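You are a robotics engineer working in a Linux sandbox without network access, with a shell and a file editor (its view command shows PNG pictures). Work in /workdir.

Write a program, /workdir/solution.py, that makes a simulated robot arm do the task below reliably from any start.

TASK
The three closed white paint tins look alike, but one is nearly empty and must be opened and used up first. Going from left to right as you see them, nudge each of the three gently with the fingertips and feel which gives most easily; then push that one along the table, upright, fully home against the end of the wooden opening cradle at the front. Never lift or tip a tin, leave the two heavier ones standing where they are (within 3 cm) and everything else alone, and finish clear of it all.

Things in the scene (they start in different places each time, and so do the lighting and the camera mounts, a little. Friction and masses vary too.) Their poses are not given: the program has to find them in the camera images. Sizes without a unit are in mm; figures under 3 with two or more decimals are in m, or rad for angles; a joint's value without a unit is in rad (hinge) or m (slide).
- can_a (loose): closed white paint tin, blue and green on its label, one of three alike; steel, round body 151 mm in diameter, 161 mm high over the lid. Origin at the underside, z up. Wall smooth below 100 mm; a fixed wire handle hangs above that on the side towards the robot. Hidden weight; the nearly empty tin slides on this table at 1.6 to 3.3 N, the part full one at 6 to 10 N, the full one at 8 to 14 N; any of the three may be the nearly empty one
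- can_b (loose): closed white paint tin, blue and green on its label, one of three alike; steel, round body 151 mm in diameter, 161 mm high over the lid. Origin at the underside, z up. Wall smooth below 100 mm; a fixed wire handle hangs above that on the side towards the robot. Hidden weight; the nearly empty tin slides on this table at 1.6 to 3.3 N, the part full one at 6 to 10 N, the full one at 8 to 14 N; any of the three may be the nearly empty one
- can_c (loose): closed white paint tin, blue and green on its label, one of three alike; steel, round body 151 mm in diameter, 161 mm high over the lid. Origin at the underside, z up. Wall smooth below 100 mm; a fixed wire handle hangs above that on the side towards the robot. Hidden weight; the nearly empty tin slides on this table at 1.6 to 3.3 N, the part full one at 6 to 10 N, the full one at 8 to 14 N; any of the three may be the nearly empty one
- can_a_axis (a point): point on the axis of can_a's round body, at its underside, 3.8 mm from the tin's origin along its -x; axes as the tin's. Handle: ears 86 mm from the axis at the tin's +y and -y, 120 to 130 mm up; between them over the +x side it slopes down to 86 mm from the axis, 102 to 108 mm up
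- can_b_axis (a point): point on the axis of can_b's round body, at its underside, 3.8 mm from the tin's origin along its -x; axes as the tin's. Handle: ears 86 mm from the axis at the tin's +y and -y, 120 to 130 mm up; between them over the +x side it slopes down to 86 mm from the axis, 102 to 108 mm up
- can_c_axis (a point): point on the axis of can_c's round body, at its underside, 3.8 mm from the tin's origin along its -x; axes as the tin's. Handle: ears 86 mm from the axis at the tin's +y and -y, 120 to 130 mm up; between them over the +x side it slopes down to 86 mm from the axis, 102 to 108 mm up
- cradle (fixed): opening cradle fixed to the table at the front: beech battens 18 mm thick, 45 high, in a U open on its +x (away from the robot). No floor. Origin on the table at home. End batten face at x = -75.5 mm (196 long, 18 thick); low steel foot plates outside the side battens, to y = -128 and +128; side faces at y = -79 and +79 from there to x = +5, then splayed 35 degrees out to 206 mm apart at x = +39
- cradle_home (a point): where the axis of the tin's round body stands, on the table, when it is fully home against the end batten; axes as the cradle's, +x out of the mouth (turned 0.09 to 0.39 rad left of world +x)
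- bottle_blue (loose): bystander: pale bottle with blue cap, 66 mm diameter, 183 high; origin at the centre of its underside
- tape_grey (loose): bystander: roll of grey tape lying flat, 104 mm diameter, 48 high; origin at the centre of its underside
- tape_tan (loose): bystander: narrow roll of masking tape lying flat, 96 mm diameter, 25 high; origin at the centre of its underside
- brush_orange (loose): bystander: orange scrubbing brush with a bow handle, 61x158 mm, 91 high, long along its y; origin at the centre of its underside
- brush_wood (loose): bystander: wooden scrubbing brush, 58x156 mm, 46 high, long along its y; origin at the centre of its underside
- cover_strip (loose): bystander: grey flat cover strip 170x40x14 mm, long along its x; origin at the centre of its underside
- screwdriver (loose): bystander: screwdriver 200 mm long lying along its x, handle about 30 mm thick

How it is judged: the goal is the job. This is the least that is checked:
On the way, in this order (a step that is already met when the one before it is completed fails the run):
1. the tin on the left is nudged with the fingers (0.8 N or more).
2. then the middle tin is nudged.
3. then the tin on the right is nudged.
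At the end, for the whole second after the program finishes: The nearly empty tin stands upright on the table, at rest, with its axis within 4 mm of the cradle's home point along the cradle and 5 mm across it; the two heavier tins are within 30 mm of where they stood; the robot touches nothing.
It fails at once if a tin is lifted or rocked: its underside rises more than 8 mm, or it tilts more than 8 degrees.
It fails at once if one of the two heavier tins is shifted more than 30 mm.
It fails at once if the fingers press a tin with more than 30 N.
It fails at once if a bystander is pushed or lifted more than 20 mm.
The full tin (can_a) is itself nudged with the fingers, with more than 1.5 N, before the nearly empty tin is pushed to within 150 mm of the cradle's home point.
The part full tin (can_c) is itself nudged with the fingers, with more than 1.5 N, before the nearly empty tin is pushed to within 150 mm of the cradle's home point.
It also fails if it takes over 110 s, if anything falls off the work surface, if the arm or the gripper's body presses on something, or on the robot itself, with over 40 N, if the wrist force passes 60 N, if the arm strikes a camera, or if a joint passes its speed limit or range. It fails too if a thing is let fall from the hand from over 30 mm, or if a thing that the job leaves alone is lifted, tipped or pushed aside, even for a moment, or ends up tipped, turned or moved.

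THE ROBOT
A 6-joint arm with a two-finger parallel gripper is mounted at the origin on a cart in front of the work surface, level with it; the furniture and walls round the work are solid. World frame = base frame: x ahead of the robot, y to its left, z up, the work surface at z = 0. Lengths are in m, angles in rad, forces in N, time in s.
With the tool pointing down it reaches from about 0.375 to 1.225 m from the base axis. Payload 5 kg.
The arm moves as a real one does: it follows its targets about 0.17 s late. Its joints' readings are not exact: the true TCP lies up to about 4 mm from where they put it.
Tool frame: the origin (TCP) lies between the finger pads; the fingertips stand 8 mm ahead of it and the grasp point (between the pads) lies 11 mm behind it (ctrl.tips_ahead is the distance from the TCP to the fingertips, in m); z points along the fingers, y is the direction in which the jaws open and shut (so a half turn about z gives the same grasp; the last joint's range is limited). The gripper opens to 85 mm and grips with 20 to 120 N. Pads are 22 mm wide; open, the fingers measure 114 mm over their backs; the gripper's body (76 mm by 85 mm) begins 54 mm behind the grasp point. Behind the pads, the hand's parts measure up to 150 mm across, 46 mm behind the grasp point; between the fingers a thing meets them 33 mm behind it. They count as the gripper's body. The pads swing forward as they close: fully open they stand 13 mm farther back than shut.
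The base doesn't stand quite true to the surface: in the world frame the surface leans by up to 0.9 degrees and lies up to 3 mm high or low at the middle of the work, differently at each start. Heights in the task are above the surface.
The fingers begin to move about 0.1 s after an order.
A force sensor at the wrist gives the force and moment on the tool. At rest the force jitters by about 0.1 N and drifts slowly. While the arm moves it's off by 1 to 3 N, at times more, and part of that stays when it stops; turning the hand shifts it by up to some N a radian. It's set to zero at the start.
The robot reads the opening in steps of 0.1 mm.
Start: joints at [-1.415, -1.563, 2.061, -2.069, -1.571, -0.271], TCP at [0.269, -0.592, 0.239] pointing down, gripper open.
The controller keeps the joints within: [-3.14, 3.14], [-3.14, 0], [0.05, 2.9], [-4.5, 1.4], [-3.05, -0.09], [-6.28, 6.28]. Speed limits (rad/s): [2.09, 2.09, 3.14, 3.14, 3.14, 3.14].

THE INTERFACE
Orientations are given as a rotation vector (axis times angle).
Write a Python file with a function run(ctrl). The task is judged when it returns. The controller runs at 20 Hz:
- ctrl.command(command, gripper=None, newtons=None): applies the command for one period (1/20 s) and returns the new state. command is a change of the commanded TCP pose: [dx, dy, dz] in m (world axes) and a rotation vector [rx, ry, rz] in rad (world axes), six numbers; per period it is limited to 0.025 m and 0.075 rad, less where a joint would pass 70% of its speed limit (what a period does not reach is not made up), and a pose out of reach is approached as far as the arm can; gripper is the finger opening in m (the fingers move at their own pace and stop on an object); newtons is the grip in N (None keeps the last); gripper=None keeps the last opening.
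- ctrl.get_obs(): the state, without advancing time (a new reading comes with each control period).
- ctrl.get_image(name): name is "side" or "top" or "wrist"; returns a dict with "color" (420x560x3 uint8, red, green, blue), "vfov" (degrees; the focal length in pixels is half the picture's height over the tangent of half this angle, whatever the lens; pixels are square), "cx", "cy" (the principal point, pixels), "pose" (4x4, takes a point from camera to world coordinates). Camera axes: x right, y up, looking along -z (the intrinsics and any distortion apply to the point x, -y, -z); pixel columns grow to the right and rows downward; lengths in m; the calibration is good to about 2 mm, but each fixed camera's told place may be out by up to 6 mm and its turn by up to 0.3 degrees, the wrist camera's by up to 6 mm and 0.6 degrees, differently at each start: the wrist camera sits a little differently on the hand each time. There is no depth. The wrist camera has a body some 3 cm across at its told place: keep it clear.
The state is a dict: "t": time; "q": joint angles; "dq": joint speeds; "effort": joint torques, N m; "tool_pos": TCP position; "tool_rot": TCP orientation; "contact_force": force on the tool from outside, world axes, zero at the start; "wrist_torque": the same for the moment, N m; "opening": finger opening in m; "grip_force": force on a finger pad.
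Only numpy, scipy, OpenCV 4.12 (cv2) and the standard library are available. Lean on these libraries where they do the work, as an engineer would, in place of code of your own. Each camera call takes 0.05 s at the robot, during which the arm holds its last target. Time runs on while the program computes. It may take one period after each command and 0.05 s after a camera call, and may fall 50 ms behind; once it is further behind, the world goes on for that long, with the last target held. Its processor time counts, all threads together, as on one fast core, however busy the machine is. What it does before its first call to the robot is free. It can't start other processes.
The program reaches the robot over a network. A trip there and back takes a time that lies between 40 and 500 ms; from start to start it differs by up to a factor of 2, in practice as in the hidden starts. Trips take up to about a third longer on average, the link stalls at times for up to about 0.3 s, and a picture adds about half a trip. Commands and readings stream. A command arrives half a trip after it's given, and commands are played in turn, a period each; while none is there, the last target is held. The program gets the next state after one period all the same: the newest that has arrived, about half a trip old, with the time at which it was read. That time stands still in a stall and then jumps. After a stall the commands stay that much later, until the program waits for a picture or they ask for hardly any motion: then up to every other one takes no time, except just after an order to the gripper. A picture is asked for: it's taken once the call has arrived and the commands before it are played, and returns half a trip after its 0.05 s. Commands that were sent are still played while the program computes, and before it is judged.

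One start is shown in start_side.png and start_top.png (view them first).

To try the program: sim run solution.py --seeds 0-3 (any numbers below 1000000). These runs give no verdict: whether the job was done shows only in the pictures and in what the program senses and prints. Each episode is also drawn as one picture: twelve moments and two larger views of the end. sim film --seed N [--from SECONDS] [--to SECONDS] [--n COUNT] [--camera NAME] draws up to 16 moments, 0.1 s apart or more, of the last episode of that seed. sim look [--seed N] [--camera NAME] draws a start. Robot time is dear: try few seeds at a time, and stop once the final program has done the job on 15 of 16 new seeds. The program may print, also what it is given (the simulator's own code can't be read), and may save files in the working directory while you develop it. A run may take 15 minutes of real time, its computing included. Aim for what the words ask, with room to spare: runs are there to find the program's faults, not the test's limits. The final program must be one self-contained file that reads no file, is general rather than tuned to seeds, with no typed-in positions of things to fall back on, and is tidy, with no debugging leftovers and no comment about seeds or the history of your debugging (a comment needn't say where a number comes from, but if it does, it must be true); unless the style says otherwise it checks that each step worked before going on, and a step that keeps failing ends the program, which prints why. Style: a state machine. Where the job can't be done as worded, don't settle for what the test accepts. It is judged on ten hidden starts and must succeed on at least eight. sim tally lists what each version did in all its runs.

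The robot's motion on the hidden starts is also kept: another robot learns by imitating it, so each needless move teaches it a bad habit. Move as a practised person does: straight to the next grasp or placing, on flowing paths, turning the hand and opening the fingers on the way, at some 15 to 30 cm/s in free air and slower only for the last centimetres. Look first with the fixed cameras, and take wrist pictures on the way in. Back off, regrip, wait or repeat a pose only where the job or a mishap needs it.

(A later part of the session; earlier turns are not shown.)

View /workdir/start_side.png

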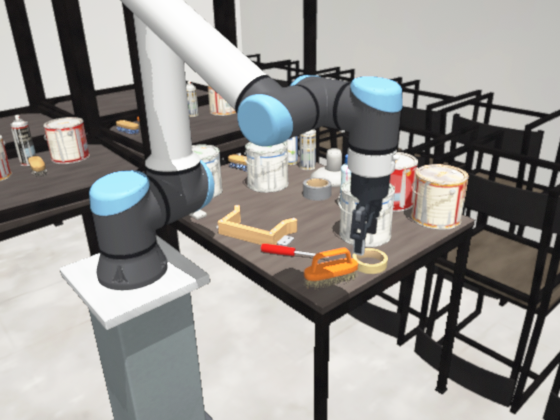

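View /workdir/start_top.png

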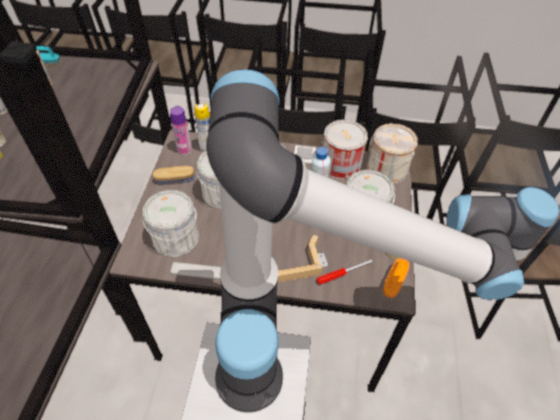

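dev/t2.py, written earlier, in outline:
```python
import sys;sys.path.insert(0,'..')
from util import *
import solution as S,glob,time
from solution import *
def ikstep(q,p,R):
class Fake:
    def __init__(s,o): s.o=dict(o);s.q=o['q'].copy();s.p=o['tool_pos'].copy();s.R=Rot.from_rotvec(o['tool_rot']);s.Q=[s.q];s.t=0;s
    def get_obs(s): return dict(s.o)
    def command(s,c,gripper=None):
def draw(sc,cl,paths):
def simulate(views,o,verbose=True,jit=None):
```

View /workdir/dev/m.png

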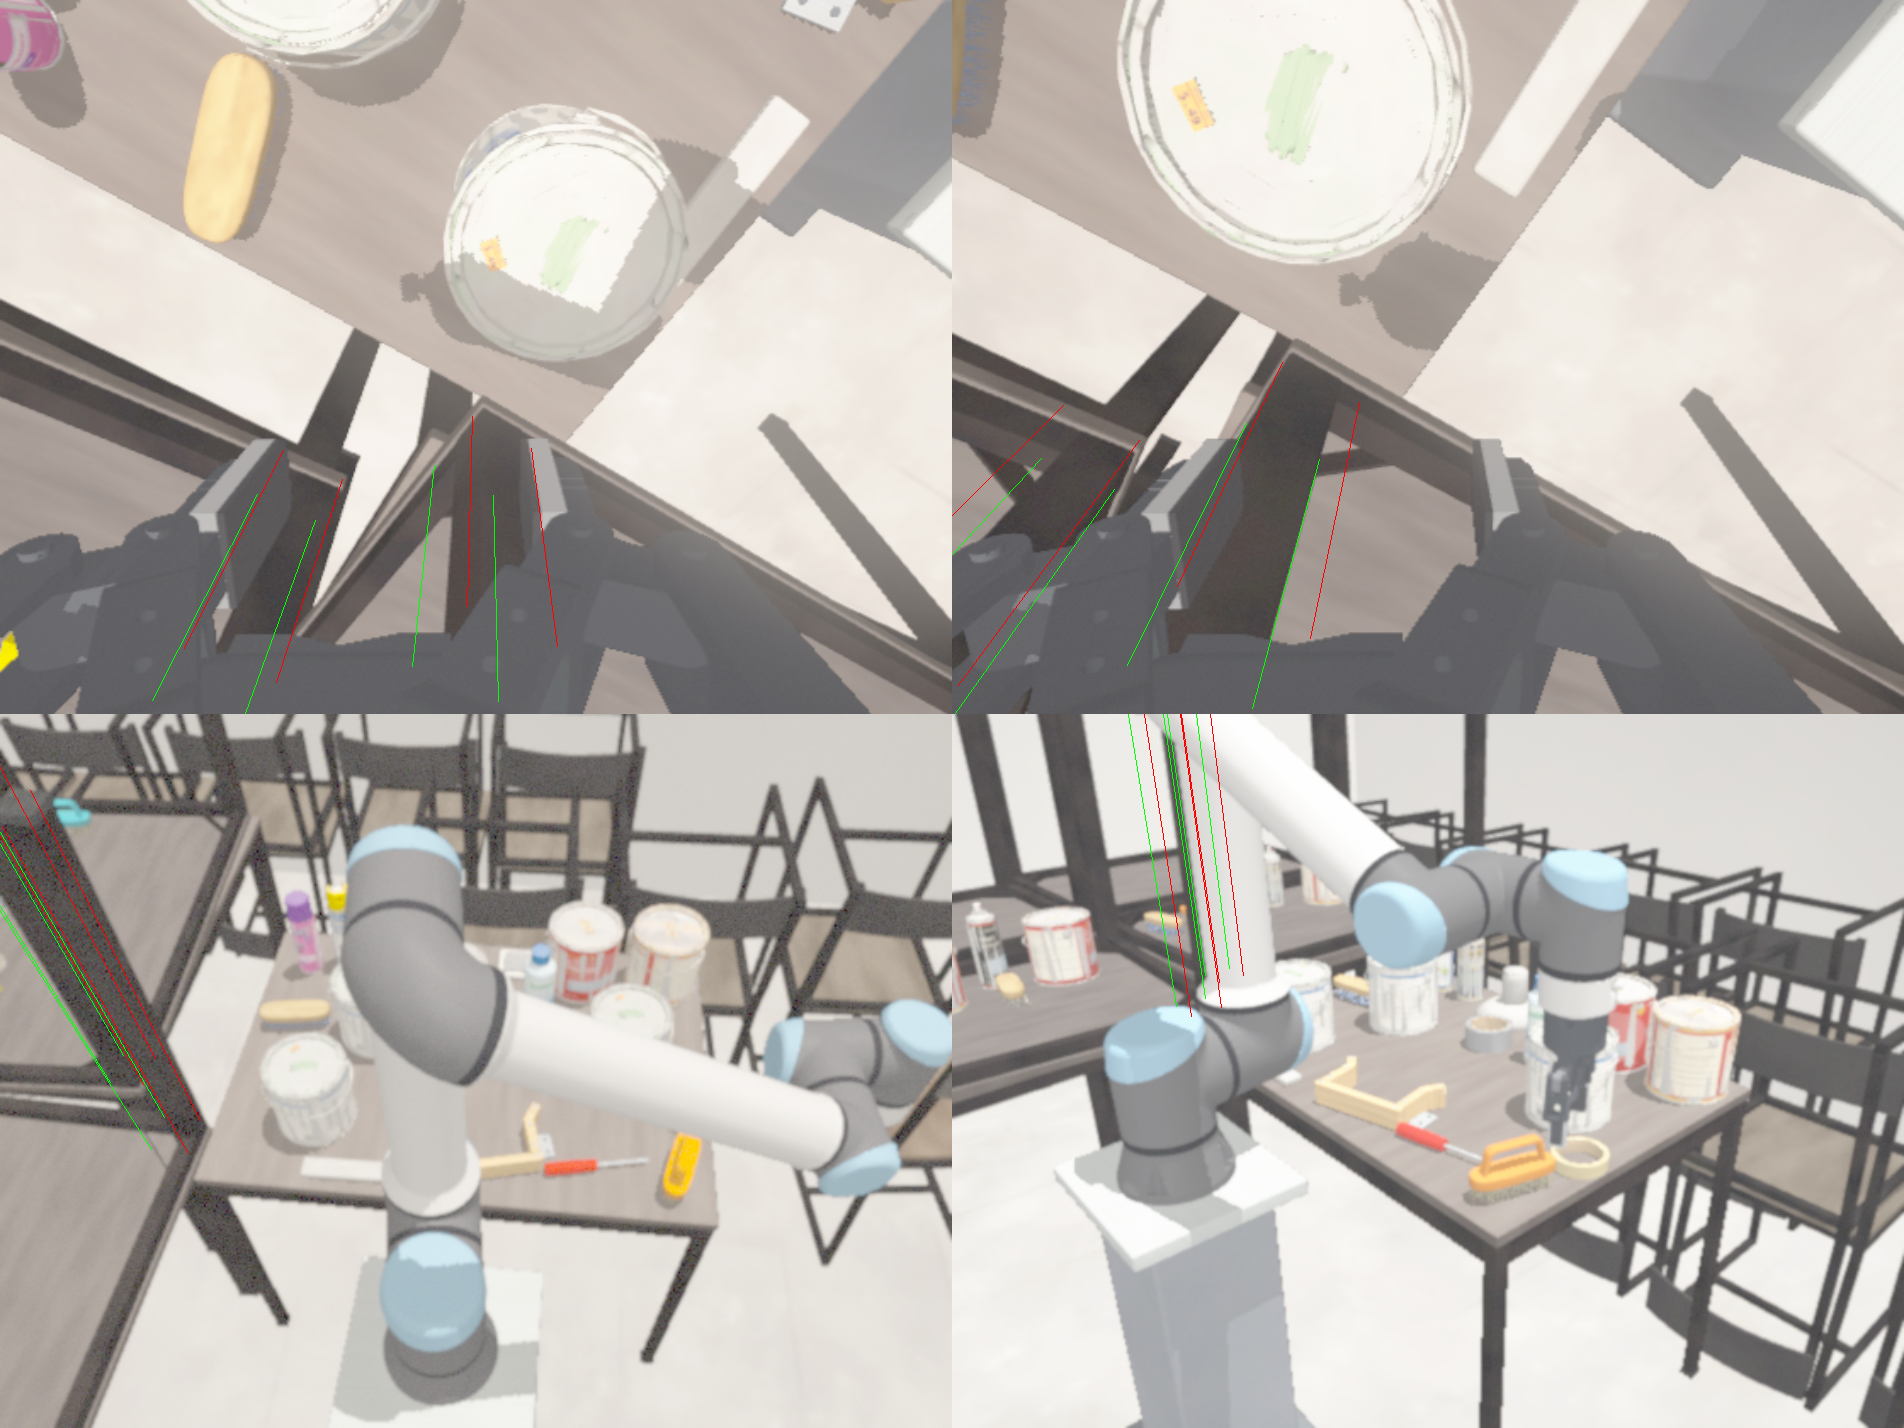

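```bash
cd /workdir/dev; cat > t3.py <<'E'
from t2 import *
rows=[]
for fn in sys.argv[1:]:
    D=pickle.load(open(fn,'rb'))
    views=[View('side',D['side']),View('top',D['top'])]+[View('wrist',v['wrist'],CT) for v in D['ims']]
    sc=Scene(find_lids(views[1:]),find_cradle(views[:2]));sc.fit(views);cl=map_clutter(views,sc)
    rows.append(draw(sc.tins,cl,[('cradle',sc.cradle_corners())]))
cv2.imwrite('m.png',np.hstack(rows))
E
python3 t3.py p2.pkl p1_84767.pkl
```

View /workdir/dev/m.png

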